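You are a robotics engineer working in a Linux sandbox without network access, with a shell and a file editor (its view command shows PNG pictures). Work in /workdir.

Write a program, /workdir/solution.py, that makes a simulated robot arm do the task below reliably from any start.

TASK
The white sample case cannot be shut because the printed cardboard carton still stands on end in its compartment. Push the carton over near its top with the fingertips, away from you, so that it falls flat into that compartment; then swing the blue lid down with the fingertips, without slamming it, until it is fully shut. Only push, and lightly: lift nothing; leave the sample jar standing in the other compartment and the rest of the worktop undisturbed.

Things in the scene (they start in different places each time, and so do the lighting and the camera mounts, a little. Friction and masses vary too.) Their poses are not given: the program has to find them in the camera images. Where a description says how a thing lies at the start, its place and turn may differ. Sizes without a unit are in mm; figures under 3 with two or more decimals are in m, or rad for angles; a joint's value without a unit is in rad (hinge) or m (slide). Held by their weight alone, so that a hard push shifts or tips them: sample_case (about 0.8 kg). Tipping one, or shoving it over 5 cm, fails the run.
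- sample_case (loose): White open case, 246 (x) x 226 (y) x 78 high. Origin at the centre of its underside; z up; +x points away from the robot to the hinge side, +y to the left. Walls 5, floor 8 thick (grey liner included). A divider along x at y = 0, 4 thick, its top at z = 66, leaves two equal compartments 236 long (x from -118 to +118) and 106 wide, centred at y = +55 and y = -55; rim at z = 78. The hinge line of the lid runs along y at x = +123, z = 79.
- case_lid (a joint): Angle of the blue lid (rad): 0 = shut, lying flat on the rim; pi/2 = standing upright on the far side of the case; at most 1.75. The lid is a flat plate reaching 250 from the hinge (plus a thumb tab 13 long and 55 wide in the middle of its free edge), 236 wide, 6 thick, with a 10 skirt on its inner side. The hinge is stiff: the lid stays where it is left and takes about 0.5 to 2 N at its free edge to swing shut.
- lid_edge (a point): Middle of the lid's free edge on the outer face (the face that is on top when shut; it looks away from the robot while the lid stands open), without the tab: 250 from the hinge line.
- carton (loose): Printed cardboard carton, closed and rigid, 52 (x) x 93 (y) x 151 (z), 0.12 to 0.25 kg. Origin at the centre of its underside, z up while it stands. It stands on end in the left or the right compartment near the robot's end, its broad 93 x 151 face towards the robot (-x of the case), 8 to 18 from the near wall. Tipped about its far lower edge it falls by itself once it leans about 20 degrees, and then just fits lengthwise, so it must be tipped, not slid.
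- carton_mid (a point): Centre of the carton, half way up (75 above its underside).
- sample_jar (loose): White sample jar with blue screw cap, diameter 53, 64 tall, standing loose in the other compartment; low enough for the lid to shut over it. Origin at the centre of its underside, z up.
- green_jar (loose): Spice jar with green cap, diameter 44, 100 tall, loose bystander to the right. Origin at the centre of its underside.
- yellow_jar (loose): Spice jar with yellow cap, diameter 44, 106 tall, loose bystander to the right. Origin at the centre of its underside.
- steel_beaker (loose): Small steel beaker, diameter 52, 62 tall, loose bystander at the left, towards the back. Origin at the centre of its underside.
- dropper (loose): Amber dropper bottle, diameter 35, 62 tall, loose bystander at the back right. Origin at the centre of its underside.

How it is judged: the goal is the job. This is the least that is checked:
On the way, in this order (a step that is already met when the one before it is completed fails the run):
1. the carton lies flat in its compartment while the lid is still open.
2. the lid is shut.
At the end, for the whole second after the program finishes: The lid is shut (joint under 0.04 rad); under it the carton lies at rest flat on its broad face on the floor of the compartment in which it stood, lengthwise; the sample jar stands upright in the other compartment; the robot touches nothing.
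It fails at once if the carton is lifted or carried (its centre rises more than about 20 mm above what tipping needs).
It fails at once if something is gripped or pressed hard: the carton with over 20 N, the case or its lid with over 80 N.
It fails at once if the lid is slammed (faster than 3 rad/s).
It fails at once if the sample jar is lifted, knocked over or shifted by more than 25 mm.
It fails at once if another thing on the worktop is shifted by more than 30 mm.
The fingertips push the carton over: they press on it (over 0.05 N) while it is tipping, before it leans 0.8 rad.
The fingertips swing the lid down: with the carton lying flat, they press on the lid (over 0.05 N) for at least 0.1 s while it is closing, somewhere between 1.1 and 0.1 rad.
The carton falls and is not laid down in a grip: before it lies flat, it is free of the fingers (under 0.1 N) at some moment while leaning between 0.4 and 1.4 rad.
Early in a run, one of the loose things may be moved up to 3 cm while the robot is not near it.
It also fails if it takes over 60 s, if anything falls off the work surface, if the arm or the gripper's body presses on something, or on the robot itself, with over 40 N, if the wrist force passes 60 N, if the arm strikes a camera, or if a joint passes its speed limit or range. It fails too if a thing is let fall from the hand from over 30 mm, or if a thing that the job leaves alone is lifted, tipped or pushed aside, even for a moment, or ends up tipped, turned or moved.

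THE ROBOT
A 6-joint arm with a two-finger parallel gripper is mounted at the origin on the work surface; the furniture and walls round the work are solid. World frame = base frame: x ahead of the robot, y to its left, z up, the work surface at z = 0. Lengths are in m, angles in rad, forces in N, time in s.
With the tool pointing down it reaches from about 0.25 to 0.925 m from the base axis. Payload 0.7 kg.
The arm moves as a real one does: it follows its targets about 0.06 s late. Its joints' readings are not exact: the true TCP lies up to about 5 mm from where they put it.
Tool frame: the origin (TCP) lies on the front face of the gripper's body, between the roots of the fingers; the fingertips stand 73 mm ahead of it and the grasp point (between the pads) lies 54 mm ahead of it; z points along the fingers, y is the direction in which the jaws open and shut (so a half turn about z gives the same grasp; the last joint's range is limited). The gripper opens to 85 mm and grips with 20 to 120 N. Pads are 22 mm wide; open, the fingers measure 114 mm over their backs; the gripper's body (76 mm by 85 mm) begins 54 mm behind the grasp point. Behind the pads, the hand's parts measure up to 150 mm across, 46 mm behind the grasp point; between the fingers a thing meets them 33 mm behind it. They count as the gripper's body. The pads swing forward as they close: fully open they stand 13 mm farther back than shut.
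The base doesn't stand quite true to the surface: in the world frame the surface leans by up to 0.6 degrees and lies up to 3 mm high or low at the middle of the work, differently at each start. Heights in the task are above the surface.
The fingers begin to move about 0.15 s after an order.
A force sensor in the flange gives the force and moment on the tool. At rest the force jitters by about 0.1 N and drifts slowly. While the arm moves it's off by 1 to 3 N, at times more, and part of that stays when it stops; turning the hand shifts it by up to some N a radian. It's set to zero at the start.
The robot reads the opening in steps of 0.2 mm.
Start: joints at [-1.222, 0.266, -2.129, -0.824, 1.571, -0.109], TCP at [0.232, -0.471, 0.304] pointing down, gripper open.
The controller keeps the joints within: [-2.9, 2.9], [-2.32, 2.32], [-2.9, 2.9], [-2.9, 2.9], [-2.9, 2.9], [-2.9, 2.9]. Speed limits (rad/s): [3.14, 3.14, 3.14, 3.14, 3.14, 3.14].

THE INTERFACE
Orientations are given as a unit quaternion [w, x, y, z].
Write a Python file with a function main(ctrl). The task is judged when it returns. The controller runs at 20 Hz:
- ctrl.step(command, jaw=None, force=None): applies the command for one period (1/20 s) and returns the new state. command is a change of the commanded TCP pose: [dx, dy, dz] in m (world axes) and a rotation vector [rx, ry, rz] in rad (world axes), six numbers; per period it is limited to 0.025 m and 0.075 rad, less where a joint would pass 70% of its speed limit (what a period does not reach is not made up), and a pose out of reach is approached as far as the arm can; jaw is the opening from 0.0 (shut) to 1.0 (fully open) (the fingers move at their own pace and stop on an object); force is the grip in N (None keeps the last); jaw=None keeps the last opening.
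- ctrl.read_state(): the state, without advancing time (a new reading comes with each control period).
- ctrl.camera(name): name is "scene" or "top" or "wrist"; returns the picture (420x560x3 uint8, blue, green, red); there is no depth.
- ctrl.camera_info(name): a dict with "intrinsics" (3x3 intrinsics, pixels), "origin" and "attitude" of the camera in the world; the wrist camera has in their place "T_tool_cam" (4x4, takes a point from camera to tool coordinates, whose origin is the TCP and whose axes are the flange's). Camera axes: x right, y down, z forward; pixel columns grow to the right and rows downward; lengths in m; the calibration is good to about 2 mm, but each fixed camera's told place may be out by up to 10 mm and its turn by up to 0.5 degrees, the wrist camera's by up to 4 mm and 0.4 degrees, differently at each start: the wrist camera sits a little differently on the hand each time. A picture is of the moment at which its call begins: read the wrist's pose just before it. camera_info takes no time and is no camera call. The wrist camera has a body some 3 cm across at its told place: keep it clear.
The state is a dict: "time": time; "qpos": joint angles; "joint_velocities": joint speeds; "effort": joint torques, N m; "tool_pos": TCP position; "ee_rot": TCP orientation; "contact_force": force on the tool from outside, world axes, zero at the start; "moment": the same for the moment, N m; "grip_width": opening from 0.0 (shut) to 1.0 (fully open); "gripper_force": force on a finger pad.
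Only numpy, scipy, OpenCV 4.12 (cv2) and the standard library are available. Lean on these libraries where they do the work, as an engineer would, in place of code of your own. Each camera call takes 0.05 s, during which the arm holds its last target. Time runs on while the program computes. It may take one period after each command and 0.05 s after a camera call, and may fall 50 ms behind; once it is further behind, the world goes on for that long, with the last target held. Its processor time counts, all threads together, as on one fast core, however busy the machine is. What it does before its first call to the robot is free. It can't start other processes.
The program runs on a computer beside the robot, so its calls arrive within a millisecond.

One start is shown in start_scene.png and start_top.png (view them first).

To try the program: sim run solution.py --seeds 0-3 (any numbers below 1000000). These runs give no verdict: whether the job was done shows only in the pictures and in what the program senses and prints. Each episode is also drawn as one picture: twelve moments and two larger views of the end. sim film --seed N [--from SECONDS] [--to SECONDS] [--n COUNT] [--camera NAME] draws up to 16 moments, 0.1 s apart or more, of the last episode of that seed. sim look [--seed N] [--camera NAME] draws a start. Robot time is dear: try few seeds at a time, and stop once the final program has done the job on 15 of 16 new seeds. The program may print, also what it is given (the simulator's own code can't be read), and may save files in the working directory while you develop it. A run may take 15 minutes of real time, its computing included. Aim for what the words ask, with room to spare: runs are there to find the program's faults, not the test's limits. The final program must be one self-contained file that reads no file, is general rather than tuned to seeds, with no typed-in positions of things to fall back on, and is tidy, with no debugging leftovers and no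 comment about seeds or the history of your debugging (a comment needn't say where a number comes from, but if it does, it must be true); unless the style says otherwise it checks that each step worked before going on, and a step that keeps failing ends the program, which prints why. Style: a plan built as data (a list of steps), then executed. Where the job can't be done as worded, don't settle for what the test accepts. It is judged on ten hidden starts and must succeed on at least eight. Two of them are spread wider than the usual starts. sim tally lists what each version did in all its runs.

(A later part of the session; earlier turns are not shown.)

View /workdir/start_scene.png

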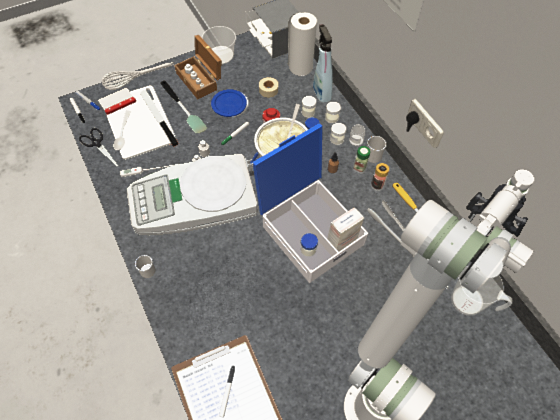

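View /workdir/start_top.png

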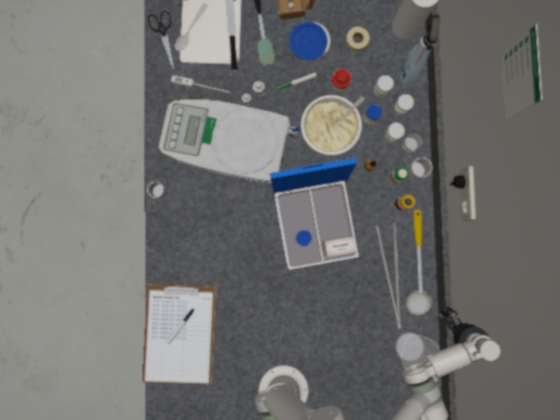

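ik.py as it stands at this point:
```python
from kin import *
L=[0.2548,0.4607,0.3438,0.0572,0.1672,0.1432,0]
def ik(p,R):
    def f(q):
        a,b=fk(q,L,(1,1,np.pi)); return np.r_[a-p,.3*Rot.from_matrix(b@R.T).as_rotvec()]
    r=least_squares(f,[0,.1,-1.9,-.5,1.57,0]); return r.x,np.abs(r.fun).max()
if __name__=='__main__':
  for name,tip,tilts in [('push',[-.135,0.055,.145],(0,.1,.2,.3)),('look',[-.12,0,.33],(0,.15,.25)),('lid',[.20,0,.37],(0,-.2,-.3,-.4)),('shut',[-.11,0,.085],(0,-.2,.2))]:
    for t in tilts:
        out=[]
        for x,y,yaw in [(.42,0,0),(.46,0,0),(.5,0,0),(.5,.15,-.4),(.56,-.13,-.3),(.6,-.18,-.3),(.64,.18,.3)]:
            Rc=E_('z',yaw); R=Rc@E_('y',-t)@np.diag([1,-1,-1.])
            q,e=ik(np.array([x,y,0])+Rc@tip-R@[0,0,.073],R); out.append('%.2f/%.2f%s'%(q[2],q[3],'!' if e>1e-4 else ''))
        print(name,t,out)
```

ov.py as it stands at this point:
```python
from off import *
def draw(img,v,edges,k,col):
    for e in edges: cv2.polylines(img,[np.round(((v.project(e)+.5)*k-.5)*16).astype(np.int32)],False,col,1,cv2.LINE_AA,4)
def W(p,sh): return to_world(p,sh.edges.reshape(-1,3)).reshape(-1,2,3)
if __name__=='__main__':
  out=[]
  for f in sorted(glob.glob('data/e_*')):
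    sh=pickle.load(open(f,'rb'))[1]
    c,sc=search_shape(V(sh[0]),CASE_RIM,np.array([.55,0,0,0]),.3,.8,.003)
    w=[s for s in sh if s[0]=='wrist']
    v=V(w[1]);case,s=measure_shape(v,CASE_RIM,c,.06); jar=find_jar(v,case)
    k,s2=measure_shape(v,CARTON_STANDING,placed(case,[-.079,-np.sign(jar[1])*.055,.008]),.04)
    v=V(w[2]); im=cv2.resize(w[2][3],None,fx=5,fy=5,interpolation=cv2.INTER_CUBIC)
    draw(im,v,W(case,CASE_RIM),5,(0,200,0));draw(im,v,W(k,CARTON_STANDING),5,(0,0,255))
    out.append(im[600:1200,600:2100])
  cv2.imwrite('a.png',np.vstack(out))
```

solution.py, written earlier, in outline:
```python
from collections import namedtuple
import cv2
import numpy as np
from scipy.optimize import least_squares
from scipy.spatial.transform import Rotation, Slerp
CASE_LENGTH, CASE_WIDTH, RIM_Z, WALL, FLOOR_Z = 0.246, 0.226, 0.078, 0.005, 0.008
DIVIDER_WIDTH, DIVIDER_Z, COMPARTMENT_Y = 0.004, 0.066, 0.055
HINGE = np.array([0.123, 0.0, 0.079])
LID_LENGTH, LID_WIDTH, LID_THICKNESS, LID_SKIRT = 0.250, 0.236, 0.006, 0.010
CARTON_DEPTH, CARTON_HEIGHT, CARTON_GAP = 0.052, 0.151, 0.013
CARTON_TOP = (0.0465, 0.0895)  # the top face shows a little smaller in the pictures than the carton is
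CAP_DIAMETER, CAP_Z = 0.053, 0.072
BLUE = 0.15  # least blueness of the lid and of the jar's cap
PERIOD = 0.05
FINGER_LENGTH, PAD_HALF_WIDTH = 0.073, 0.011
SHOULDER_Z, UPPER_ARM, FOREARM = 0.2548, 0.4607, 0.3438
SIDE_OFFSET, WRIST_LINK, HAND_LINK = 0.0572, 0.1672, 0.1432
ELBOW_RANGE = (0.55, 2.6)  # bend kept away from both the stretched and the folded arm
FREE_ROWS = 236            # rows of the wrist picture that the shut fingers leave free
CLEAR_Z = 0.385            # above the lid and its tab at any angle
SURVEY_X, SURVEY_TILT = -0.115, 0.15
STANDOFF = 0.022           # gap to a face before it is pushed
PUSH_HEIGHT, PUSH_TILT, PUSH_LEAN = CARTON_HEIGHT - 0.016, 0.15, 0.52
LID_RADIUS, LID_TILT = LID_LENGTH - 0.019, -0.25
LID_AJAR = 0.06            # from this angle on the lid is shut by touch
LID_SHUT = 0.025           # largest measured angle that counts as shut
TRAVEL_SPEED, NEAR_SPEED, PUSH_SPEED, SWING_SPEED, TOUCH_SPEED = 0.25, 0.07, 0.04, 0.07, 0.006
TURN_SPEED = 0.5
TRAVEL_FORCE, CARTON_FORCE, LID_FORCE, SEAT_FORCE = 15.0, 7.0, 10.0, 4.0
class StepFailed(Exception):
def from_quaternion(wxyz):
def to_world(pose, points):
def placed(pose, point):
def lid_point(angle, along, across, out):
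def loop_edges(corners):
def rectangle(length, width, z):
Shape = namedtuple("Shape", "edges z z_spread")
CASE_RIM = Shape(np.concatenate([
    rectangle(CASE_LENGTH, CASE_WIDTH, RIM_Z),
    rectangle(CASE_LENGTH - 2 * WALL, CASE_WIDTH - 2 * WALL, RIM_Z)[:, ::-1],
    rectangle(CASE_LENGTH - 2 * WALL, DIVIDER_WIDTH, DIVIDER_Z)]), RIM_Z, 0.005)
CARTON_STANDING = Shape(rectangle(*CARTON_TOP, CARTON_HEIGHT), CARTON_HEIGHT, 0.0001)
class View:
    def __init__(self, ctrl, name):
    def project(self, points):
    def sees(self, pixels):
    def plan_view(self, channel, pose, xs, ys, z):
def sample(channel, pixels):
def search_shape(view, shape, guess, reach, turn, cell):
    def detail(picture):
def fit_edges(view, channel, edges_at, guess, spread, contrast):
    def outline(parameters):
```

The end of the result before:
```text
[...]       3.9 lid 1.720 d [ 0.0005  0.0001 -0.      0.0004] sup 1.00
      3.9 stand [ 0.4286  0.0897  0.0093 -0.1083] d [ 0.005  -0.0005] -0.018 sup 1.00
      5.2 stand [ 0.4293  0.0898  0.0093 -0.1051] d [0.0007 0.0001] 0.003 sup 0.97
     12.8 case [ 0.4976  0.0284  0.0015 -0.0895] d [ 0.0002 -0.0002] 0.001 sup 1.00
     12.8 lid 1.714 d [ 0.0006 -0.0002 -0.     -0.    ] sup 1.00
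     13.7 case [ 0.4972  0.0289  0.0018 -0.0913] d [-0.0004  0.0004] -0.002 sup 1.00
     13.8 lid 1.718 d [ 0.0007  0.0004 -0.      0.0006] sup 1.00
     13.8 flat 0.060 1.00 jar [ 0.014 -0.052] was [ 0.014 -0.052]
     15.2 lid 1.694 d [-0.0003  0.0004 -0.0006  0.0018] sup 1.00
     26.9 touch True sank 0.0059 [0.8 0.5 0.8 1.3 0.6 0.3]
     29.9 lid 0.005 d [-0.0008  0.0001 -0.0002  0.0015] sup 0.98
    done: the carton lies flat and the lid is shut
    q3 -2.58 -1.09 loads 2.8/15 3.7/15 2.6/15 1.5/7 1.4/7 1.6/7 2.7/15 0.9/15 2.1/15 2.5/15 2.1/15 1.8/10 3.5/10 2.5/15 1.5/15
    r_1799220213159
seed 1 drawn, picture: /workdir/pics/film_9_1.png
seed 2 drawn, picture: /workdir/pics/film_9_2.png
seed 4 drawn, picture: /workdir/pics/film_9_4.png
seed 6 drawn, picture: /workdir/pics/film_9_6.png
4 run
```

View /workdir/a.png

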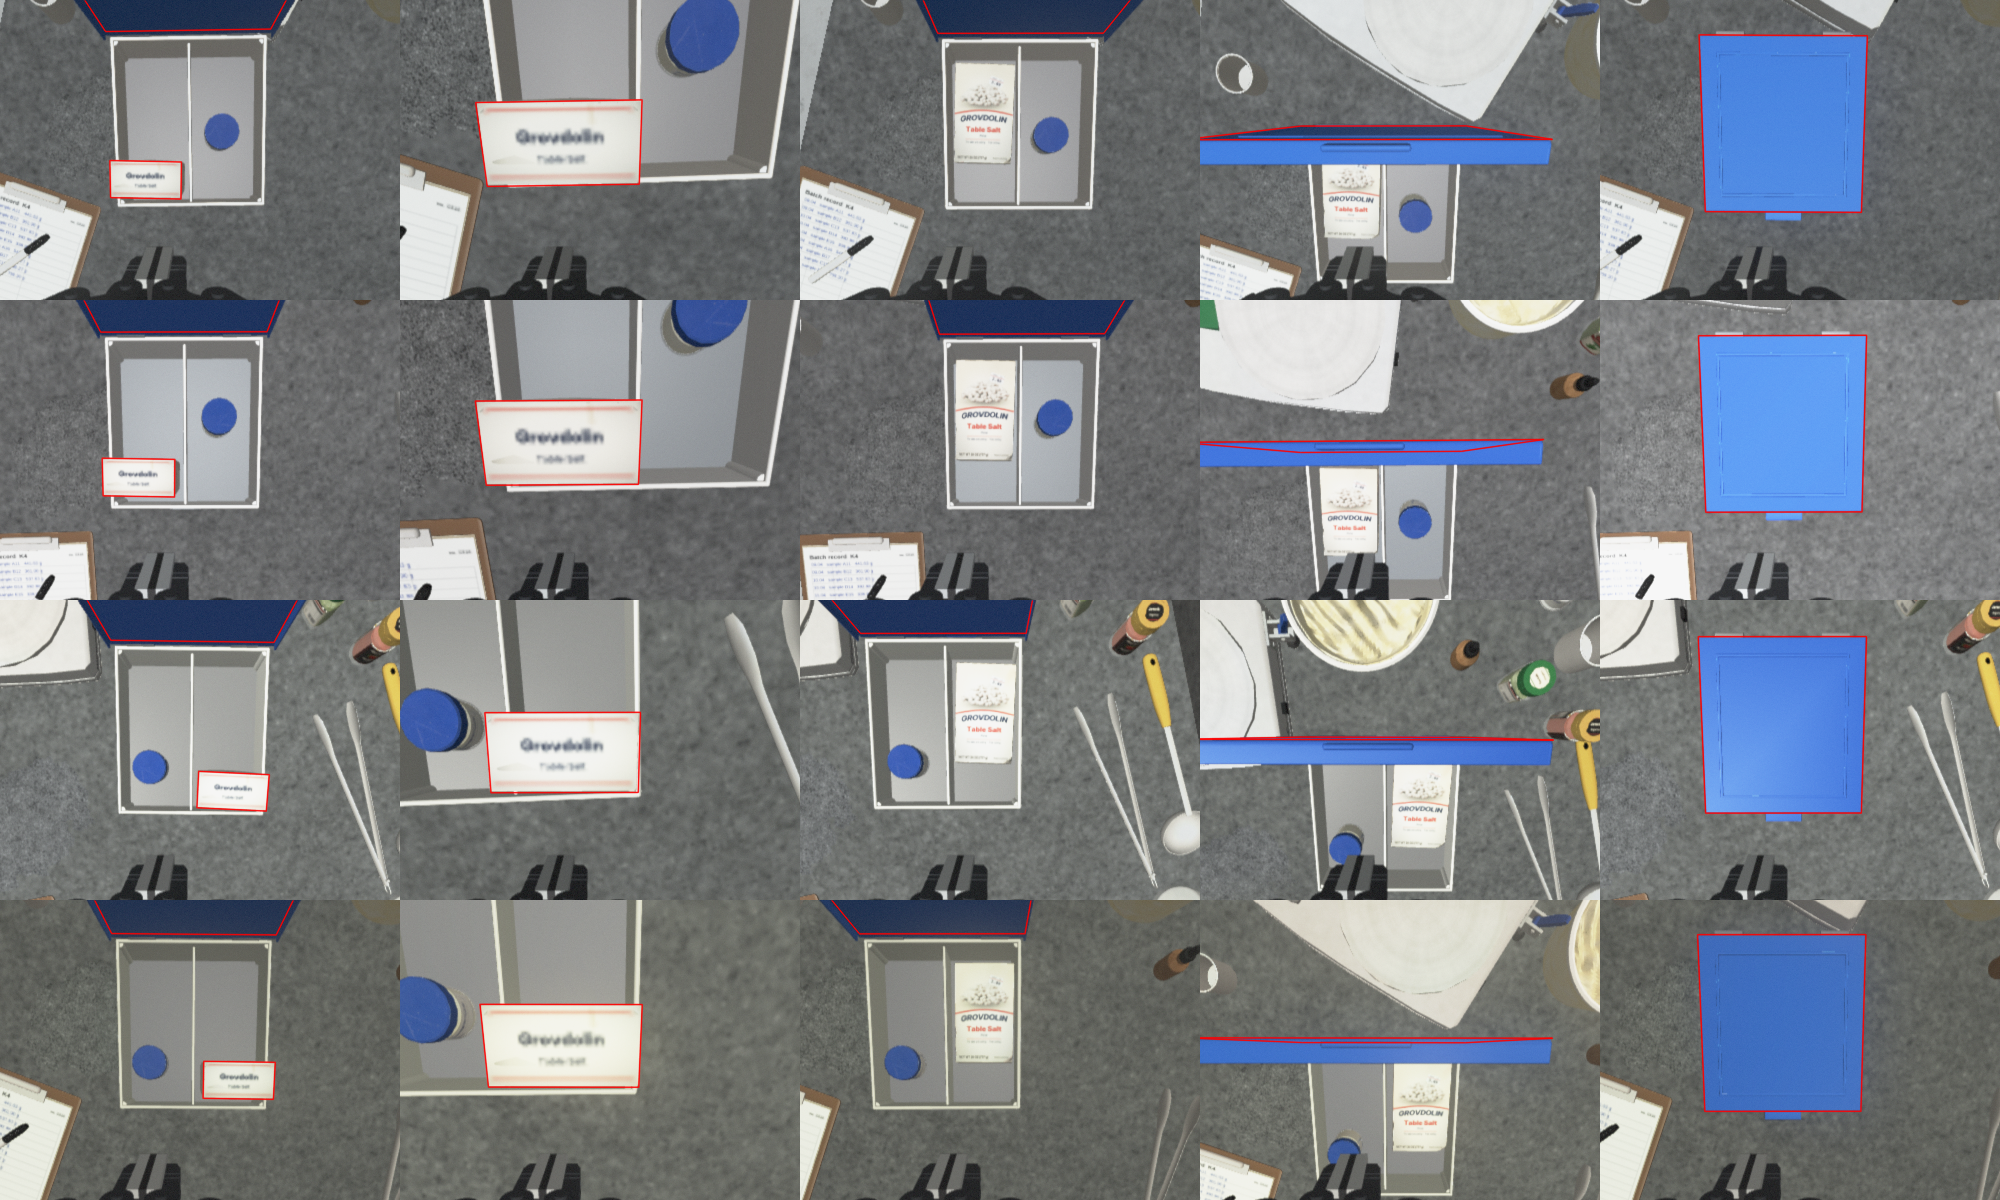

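```bash
cd /workdir; sim film --seed 6 --from 7.2 --to 9.6 --n 12 --camera wrist; sim film --seed 6 --from 17.5 --to 27 --n 12 --camera wrist
python3 - <<'E'
import pickle,glob,cv2,numpy as np
r=[]
for f in sorted(glob.glob('/workdir/data/r_*'))[-4:]:
    sh=pickle.load(open(f,'rb'))[1]; r.append(cv2.convertScaleAbs(cv2.absdiff(sh[0][3],sh[-1][3]),alpha=3)[:,100:])
cv2.imwrite('/workdir/a.png',np.hstack(r))
E
cat > wide.py <<'E'
from solution import *
import ik as K
rng=np.random.default_rng(0); bad=0; Q=[]
for i in range(150):
    y=rng.uniform(-.22,.22); c=np.array([rng.uniform(.43,.64),y,0,rng.uniform(-.55,.55)]); side=rng.choice([-.055,.055]); th=rng.uniform(1.4,1.75)
    k=placed(c,[-.08,side,.008]); b=np.array([-.059,0,PUSH_HEIGHT]); over=np.r_[lid_point(th+.1,.23,0,.017)[:2],CLEAR_Z]; sh=lid_point(0,.22,0,.008)
    try: t=[easy_tilt(k,b,PUSH_TILT),easy_tilt(c,over,LID_TILT),easy_tilt(c,sh,LID_TILT)]
    except StepFailed: print('no',c.round(2)); continue
    for w in [waypoint(k,b,t[0]),waypoint(c,over,t[1]),waypoint(c,sh,t[2]),waypoint(c,[SURVEY_X,side,CLEAR_Z],SURVEY_TILT),waypoint(c,[lid_point(th,.25,0,0)[0]-.06,0,CLEAR_Z],0)]:
        q,e=K.ik(w.tip-w.rotation.apply([0,0,.073]),w.rotation.as_matrix()); Q.append(np.r_[q,e,abs(q[2])-elbow_bend(w),t])
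Q=np.array(Q); print(Q.min(0).round(2),Q.max(0).round(2),sep='\n')
E
python3 wide.py
```

View /workdir/a.png

```text
picture: /workdir/pics/part_0_6.png
picture: /workdir/pics/part_1_6.png
[-0.91 -0.45 -2.6  -1.6   1.36 -1.33  0.   -0.   -0.27 -0.25 -0.25]
[ 0.57  0.85 -0.55  0.44  1.77  1.11  0.    0.    0.15 -0.07 -0.25]
```

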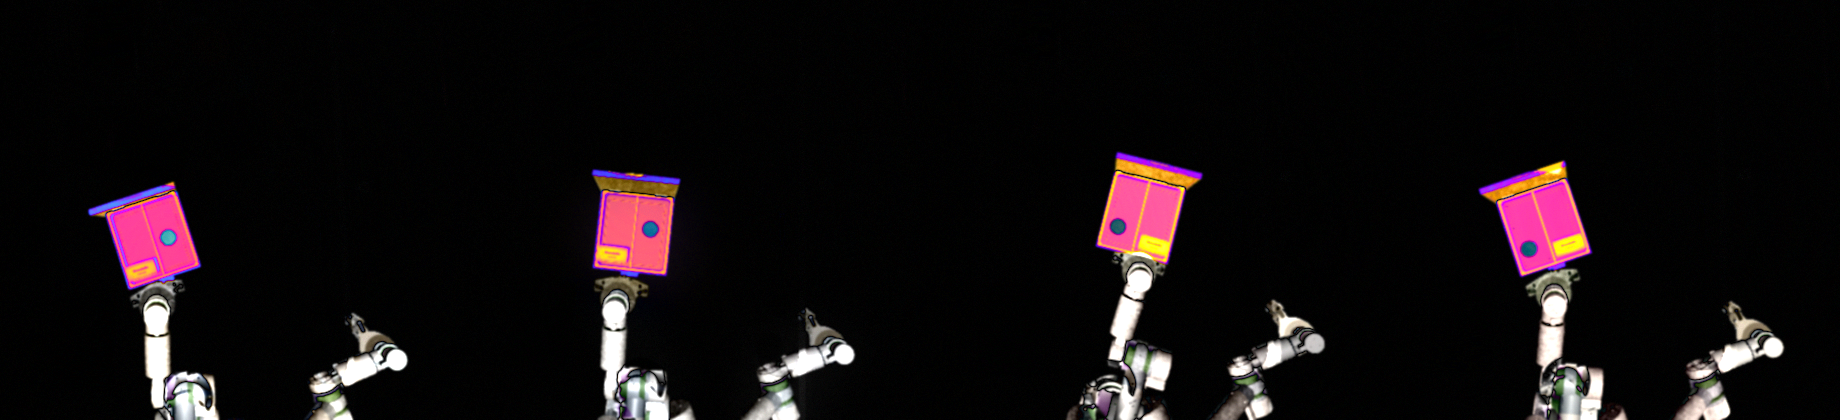

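View /workdir/pics/part_0_6.png

View /workdir/pics/part_1_6.png

```bash
cd /workdir; sed -n '15,48p;/^class Job/,$p' solution.py
```

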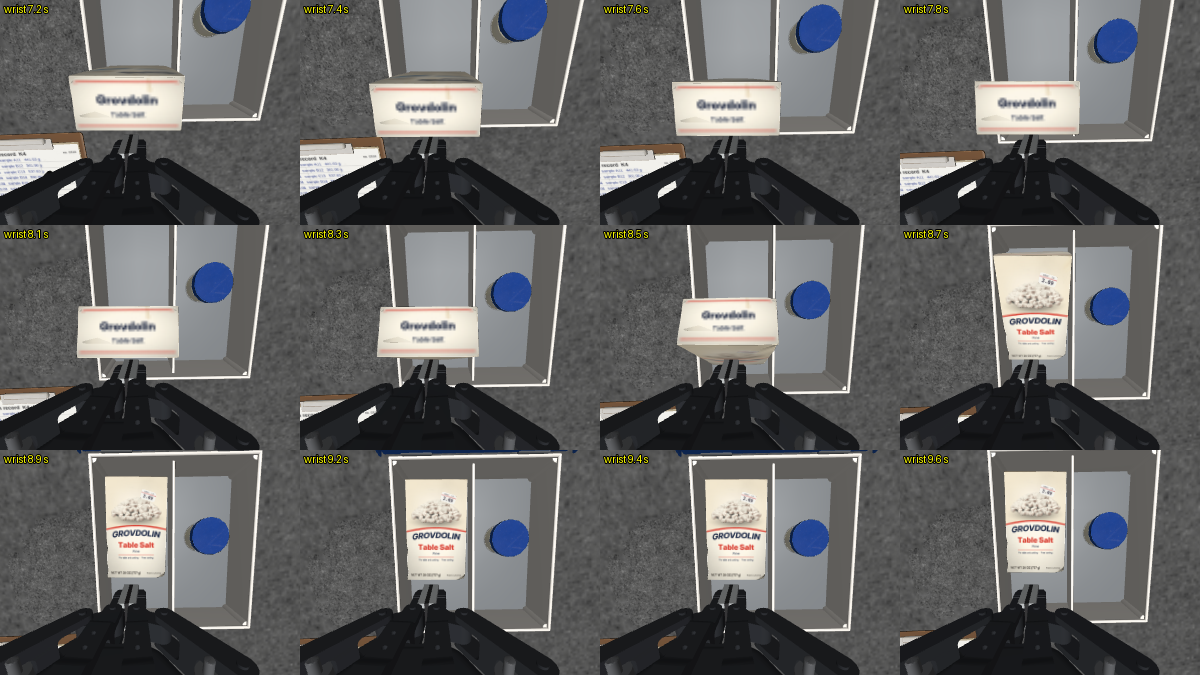

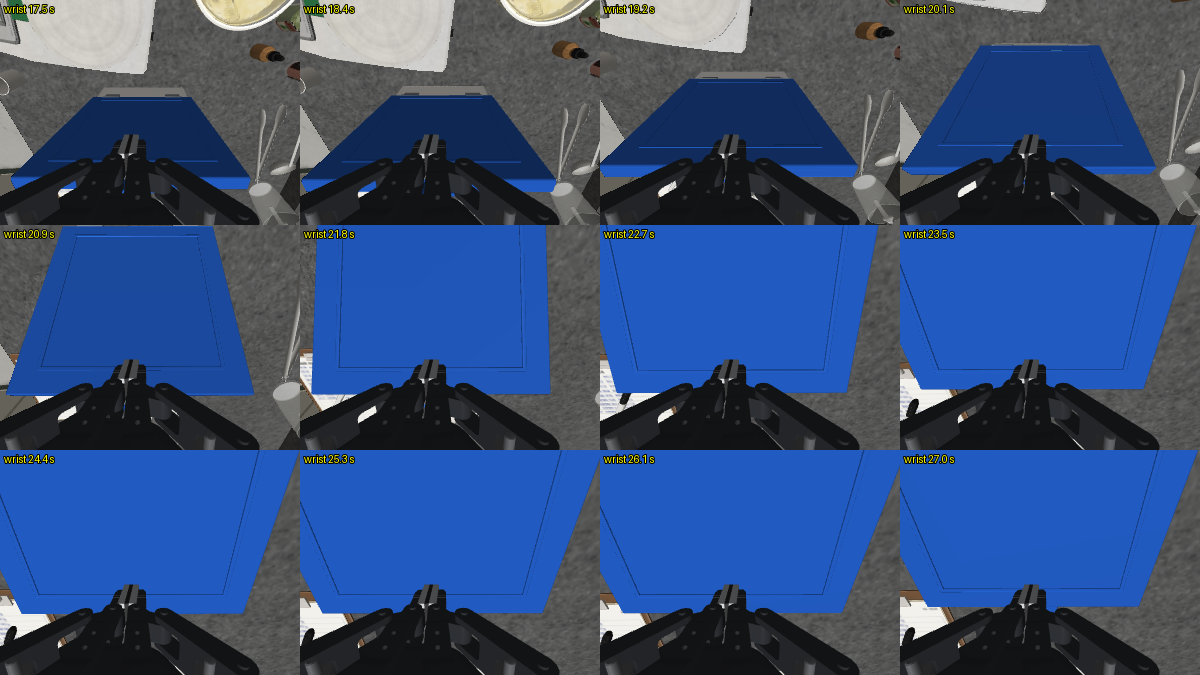

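```text

# Sizes of the things.
CASE_LENGTH, CASE_WIDTH, RIM_Z, WALL, FLOOR_Z = 0.246, 0.226, 0.078, 0.005, 0.008
DIVIDER_WIDTH, DIVIDER_Z, COMPARTMENT_Y = 0.004, 0.066, 0.055
HINGE = np.array([0.123, 0.0, 0.079])
LID_LENGTH, LID_WIDTH, LID_THICKNESS, LID_SKIRT = 0.250, 0.236, 0.006, 0.010
CARTON_DEPTH, CARTON_HEIGHT, CARTON_GAP = 0.052, 0.151, 0.013
CARTON_TOP = (0.0465, 0.0895)  # the top face shows a little smaller in the pictures than the carton is
CAP_DIAMETER, CAP_Z = 0.053, 0.072
BLUE = 0.15  # least blueness of the lid and of the jar's cap

# The robot.
PERIOD = 0.05
FINGER_LENGTH, PAD_HALF_WIDTH = 0.073, 0.011
SHOULDER_Z, UPPER_ARM, FOREARM = 0.2548, 0.4607, 0.3438
SIDE_OFFSET, WRIST_LINK, HAND_LINK = 0.0572, 0.1672, 0.1432
ELBOW_RANGE = (0.55, 2.6)  # bend kept away from both the stretched and the folded arm
FREE_ROWS = 236            # rows of the wrist picture that the shut fingers leave free

# The motions. Places are those of the fingertips; a positive tilt points them away from the robot.
CLEAR_Z = 0.385            # above the lid and its tab at any angle
SURVEY_X, SURVEY_TILT = -0.115, 0.15
STANDOFF = 0.022           # gap to a face before it is pushed
PUSH_HEIGHT, PUSH_TILT, PUSH_LEAN = CARTON_HEIGHT - 0.016, 0.15, 0.52
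LID_RADIUS, LID_TILT = LID_LENGTH - 0.019, -0.25
LID_AJAR = 0.06            # from this angle on the lid is shut by touch
LID_SHUT = 0.025           # largest measured angle that counts as shut
TRAVEL_SPEED, NEAR_SPEED, PUSH_SPEED, SWING_SPEED, TOUCH_SPEED = 0.25, 0.07, 0.04, 0.07, 0.006
TURN_SPEED = 0.5
TRAVEL_FORCE, CARTON_FORCE, LID_FORCE, SEAT_FORCE = 15.0, 7.0, 10.0, 4.0


class StepFailed(Exception):
    """A step did not do what it should; the message says why."""
class Job:
    """The steps of the job and what they have measured."""

    def __init__(self, ctrl):
        self.ctrl, self.arm = ctrl, Arm(ctrl)
        self.case = self.carton = self.jar = self.lid_angle = None

    def spot_case(self):
        """Rough pose of the case from a fixed camera, searched over the arm's front."""
        front = np.array([0.55, 0.0, 0.0, 0.0])
        for camera in ("top", "scene"):
            self.case, score = search_shape(View(self.ctrl, camera), CASE_RIM, front, reach=0.3, turn=0.8, cell=0.003)
            if score > 0.3:
                return
        raise StepFailed("neither fixed camera shows the rim of the case")

    def hover(self, y=0.0):
        self.arm.travel(waypoint(self.case, [SURVEY_X, y, CLEAR_Z], SURVEY_TILT))
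        return View(self.ctrl, "wrist")

    def survey(self, y=0.0):
        """Measure the open case and its lid from above; returns the view."""
        for _ in range(3):
            view = self.hover(y)
            case, support = measure_shape(view, CASE_RIM, self.case, reach=0.06)
            if support < 0.5:
                raise StepFailed("the wrist camera does not show the rim of the case")
            shift, self.case = np.linalg.norm((case - self.case)[:2]), case
            if shift < 0.025:
                break
        self.read_lid(view)
        return view

    def read_lid(self, view, lowest=0.0, highest=1.8):
        case, angle, support = measure_lid(view, self.case, np.arange(lowest, highest, 0.02))
        if support < 0.5:
            raise StepFailed("the wrist camera does not show the lid")
        self.lid_angle = angle
        return case

    def compartment_y(self):
        """The carton's compartment is the one without the jar."""
        return -np.sign(self.jar[1]) * COMPARTMENT_Y

    def find_standing_carton(self, view):
        start_x = -CASE_LENGTH / 2 + WALL + CARTON_GAP + CARTON_DEPTH / 2
        guess = placed(self.case, [start_x, self.compartment_y(), FLOOR_Z])
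        carton, support = measure_shape(view, CARTON_STANDING, guess, reach=0.04)
        if support < 0.5:
            raise StepFailed("the carton is not seen standing in its compartment")
        self.carton = carton

    def inspect_case(self):
        view = self.survey()
        self.jar = find_jar(view, self.case)
        self.find_standing_carton(view)
        if self.lid_angle < 1.25:
            raise StepFailed(f"the lid is open only {self.lid_angle:.2f} rad: no room to tip the carton")

    def tip_carton(self):
        """Push the top of the near face along its arc about the far lower edge, past the balance point."""
        if self.carton is None:
            self.find_standing_carton(self.survey())
        before = np.array([-CARTON_DEPTH / 2 - PAD_HALF_WIDTH - STANDOFF, 0, PUSH_HEIGHT])
        above = before + [0, 0, 0.05]
        first_tilt = easy_tilt(self.carton, before, PUSH_TILT)
        self.arm.follow(Move([waypoint(self.carton, above, first_tilt)], TRAVEL_SPEED, TRAVEL_FORCE))
        carton, self.carton = self.carton, None
        carton, support = measure_shape(View(self.ctrl, "wrist"), CARTON_STANDING, carton, reach=0.04)
        if support < 0.5:
            raise StepFailed("the carton's top is not seen from close by")

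        leans = np.linspace(0, PUSH_LEAN, 14)
        contacts = Rotation.from_euler("y", leans).apply([-CARTON_DEPTH, 0, PUSH_HEIGHT]) + [CARTON_DEPTH / 2, 0, 0]
        tilts = np.linspace(first_tilt, easy_tilt(carton, contacts[-1], PUSH_TILT), len(leans))
        arc = [waypoint(carton, contact - PAD_HALF_WIDTH * np.array([np.cos(tilt), 0, np.sin(tilt)]), tilt)
               for contact, tilt in zip(contacts, tilts)]
        self.arm.run([
            Move([waypoint(carton, above, first_tilt), waypoint(carton, before, first_tilt)], NEAR_SPEED, CARTON_FORCE),
            Move(arc, PUSH_SPEED, CARTON_FORCE),
            Move([waypoint(carton, above, first_tilt)], 2 * NEAR_SPEED, CARTON_FORCE)])

    def check_carton_flat(self):
        y = self.compartment_y()
        sightings = [(self.survey(side), self.case) for side in (y, -y)]
        height, agreement = print_height(sightings, y)
        if agreement < 0.6 or abs(height - FLOOR_Z - CARTON_DEPTH) > 0.009:
            raise StepFailed(f"the carton is not seen lying flat (best match {agreement:.2f} at {height * 1000:.0f} mm)")
        if find_jar(*sightings[-1])[1] * y > 0:
            raise StepFailed("the sample jar has left its compartment")

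    def shut_lid(self):
        """Set the fingertips behind the lid's free edge, follow its arc down, and seat it by touch."""
        edge_x = lid_point(self.lid_angle, LID_LENGTH, 0, 0)[0]
        self.arm.travel(waypoint(self.case, [max(edge_x - 0.06, SURVEY_X), 0, CLEAR_Z], 0))
        case = self.read_lid(View(self.ctrl, "wrist"), self.lid_angle - 0.1, self.lid_angle + 0.1)

        def on_lid(angle, tilt):
            """The fingertips' centre when their leading edge lies on the outer face."""
            return lid_point(angle, LID_RADIUS - PAD_HALF_WIDTH * np.cos(angle + tilt), 0,
                             LID_THICKNESS + PAD_HALF_WIDTH * abs(np.sin(angle + tilt)))

        angles = np.linspace(self.lid_angle + STANDOFF / LID_RADIUS, LID_AJAR, 40)
        over = np.append(on_lid(angles[0], LID_TILT)[:2], CLEAR_Z)
        tilts = np.linspace(easy_tilt(case, over, LID_TILT), easy_tilt(case, on_lid(0, LID_TILT), LID_TILT), len(angles))
        arc = [waypoint(case, on_lid(angle, tilt), tilt) for angle, tilt in zip(angles, tilts)]
        self.arm.run([
            Move([waypoint(case, over, tilts[0])], TRAVEL_SPEED, TRAVEL_FORCE),
            Move(arc[:1], NEAR_SPEED, LID_FORCE),
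            Move(arc[1:], SWING_SPEED, LID_FORCE)])
        if not self.arm.touch_down(LID_AJAR * LID_RADIUS + 0.012):
            raise StepFailed("the fingertips did not feel the lid meet the rim")

    def check_lid_shut(self):
        self.read_lid(self.hover())
        if self.lid_angle > LID_SHUT:
            raise StepFailed(f"the lid is still {self.lid_angle:.2f} rad open")


Step = namedtuple("Step", "name action check tries")
PLAN = [
    Step("spot the case", Job.spot_case, None, 3),
    Step("inspect the case", Job.inspect_case, None, 3),
    Step("tip the carton", Job.tip_carton, Job.check_carton_flat, 3),
    Step("shut the lid", Job.shut_lid, Job.check_lid_shut, 2),
]


def attempt(job, step):
    """Try a step once; returns what went wrong. Where there is a check, it has the last word."""
    faults = []
    for part in filter(None, (step.action, step.check)):
        try:
            part(job)
        except StepFailed as fault:
            faults.append(str(fault))
        else:
            if part is step.check:
                return []
    return faults


def main(ctrl):
    job = Job(ctrl)
    for step in PLAN:
        for _ in range(step.tries):
            faults = attempt(job, step)
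            if not faults:
                break
            print(f"{step.name}: {'; '.join(faults)}")
        else:
            print(f"stopped: could not {step.name} in {step.tries} tries")
            return
    print("done: the carton lies flat and the lid is shut")
```

```bash
cd /workdir; python3 - <<'E'
s=open('solution.py').read()
a=s.index("def attempt")
s=s[:a]+'''def attempt(job, step):
    """Try a step once and tell whether it worked. Where there is a check, it has the last word."""
    for part in filter(None, (step.action, step.check)):
        try:
            part(job)
            worked = True
        except StepFailed as fault:
            print(f"{step.name}: {fault}")
            worked = False
    return worked


def main(ctrl):
    job = Job(ctrl)
    for step in PLAN:
        if not any(attempt(job, step) for _ in range(step.tries)):
            print(f"stopped: could not {step.name} in {step.tries} tries")
            return
    print(f"done: the carton lies flat, its top {job.carton_top * 1000:.0f} mm up; the lid is at {job.lid_angle:.3f} rad")
'''
s=s.replace("self.case = self.carton = self.jar = self.lid_angle = None","self.case = self.carton = self.carton_top = self.jar = self.lid_angle = None")
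s=s.replace('''left its compartment")
''','''left its compartment")
        self.carton_top = height
''')
s=s.replace("# Sizes of the things.","# Sizes of the things, and the blueness that tells the lid and the jar's cap from the rest.").replace("BLUE = 0.15  # least blueness of the lid and of the jar's cap","BLUE = 0.15")
open('solution.py','w').write(s)
E
cat solution.py > inj.py; cat >> inj.py <<'E'
_n=[0,0]
def _tip(j):
    global PUSH_LEAN
    _n[0]+=1; PUSH_LEAN=0.2 if _n[0]==1 else 0.52
    if _n[0]==1: j.case=j.case+[.022,-.02,0,0]; j.carton=j.carton+[.022,-.02,0,0]
    Job.tip_carton(j)
_f=Arm.follow
def _fol(s,m):
    if len(m.path)>30 and not _n[1]:
        _n[1]=1; _f(s,m._replace(path=m.path[:18])); raise StepFailed('injected')
    _f(s,m)
Arm.follow=_fol
PLAN[2]=PLAN[2]._replace(action=_tip)
E
cat dbg_tail.py >> inj.py; sim run inj.py --seeds 7
```

```text
seed 7: ran (47.86 s, 0.71 s of it while the program computed)
  peaks (forces smoothed over 0.04 s; joint_speed as a share of its limit): {'wrist_N': 10.2, 'joint_speed': 0.38}
  printed:
      4.0 case [ 0.5065  0.0349 -0.0021 -0.188 ] d [-0.0043 -0.0019] -0.003 sup 0.95
      4.0 lid 1.571 d [ 0.0009 -0.0004 -0.     -0.0014] sup 1.00
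      4.0 stand [ 0.4237 -0.0063  0.0059 -0.1574] d [ 0.0054 -0.001 ] 0.031 sup 0.94
      5.4 stand [ 0.424  -0.0107  0.0058 -0.1683] d [-0.0239  0.012 ] -0.011 sup 0.81
     11.8 case [ 0.5064  0.035  -0.0018 -0.1901] d [-0.0254  0.0156] -0.002 sup 0.95
     12.5 case [ 0.5063  0.035  -0.0019 -0.1891] d [-0.0001 -0.0001] 0.001 sup 0.96
     12.6 lid 1.571 d [ 0.0008  0.0001 -0.     -0.0007] sup 1.00
     13.5 case [ 0.5067  0.0348 -0.0019 -0.1891] d [ 0.0004 -0.0001] 0.000 sup 0.94
     13.6 lid 1.578 d [ 0.0006 -0.0004 -0.     -0.0007] sup 1.00
     13.7 flat 0.076 0.90 jar [0.008 0.066] was [0.01  0.066]
    tip the carton: the carton is not seen lying flat (best match 0.90 at 76 mm)
     14.4 case [ 0.5066  0.0349 -0.0022 -0.188 ] d [-0.0002  0.0002] 0.001 sup 0.95
     14.5 lid 1.569 d [ 0.0009 -0.0003 -0.     -0.0013] sup 1.00
     14.5 stand [ 0.4238 -0.0062  0.0058 -0.1615] d [ 0.0054 -0.0008] 0.026 sup 0.94
     15.8 stand [ 0.4242 -0.0056  0.0058 -0.1589] d [0.0003 0.0006] 0.003 sup 0.74
     23.4 case [ 0.5067  0.035  -0.0024 -0.1897] d [0.0001 0.0001] -0.002 sup 1.00
     23.5 lid 1.568 d [ 0.0008  0.0001 -0.     -0.0004] sup 1.00
     24.4 case [ 0.507   0.0346 -0.0024 -0.1882] d [ 0.0004 -0.0004] 0.001 sup 1.00
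     24.5 lid 1.573 d [ 0.0006 -0.0004 -0.     -0.0006] sup 1.00
     24.6 flat 0.060 0.99 jar [0.008 0.066] was [0.01  0.066]
     25.9 lid 1.561 d [-0.0013  0.0001  0.0003  0.0007] sup 1.00
    shut the lid: injected
     33.6 lid 0.926 d [-0.0007  0.0009 -0.0009  0.006 ] sup 0.98
    shut the lid: the lid is still 0.93 rad open
     34.4 lid 0.924 d [-0.0007  0.001  -0.0008  0.0066] sup 1.00
     43.6 touch True sank 0.0041 [-0.4 -0.6  0.1  0.3 -0.7 -0.9]
     46.5 lid 0.009 d [-0.0011  0.0012  0.      0.005 ] sup 0.98
    done: the carton lies flat, its top 60 mm up; the lid is at 0.009 rad
    q3 -2.65 -1.2 loads 2.5/15 3.5/15 2.1/15 1.8/7 3.0/7 2.3/7 2.3/15 1.2/15 1.4/15 1.6/15 1.9/15 3.3/15 1.8/7 1.7/7 2.4/7 2.4/15 1.4/15 1.8/15 1.9/15 2.3/15 1.5/10 3.9/10 3.4/15 1.6/15 2.4/15 2.3/15 1.4/10 2.7/10 2.2/15 2.6/15
    r_1799220318412
seed 7 drawn, picture: /workdir/pics/film_10_7.png
1 run
```

```bash
cd /workdir; python3 - <<'E'
from ov import *
log,shots,fits,marks=pickle.load(open(sorted(glob.glob('data/r_*'))[-1],'rb'))
r=[]
for i,n,o in fits:
    if n=='stand':
        im=cv2.resize(shots[i][3],None,fx=3,fy=3,interpolation=cv2.INTER_CUBIC); draw(im,V(shots[i]),W(o[0],CARTON_STANDING),3,(0,0,255)); r.append(im[120:720,350:1250])
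cv2.imwrite('a.png',np.vstack([np.hstack(r[:2]),np.hstack(r[2:])]))
E
```

View /workdir/a.png

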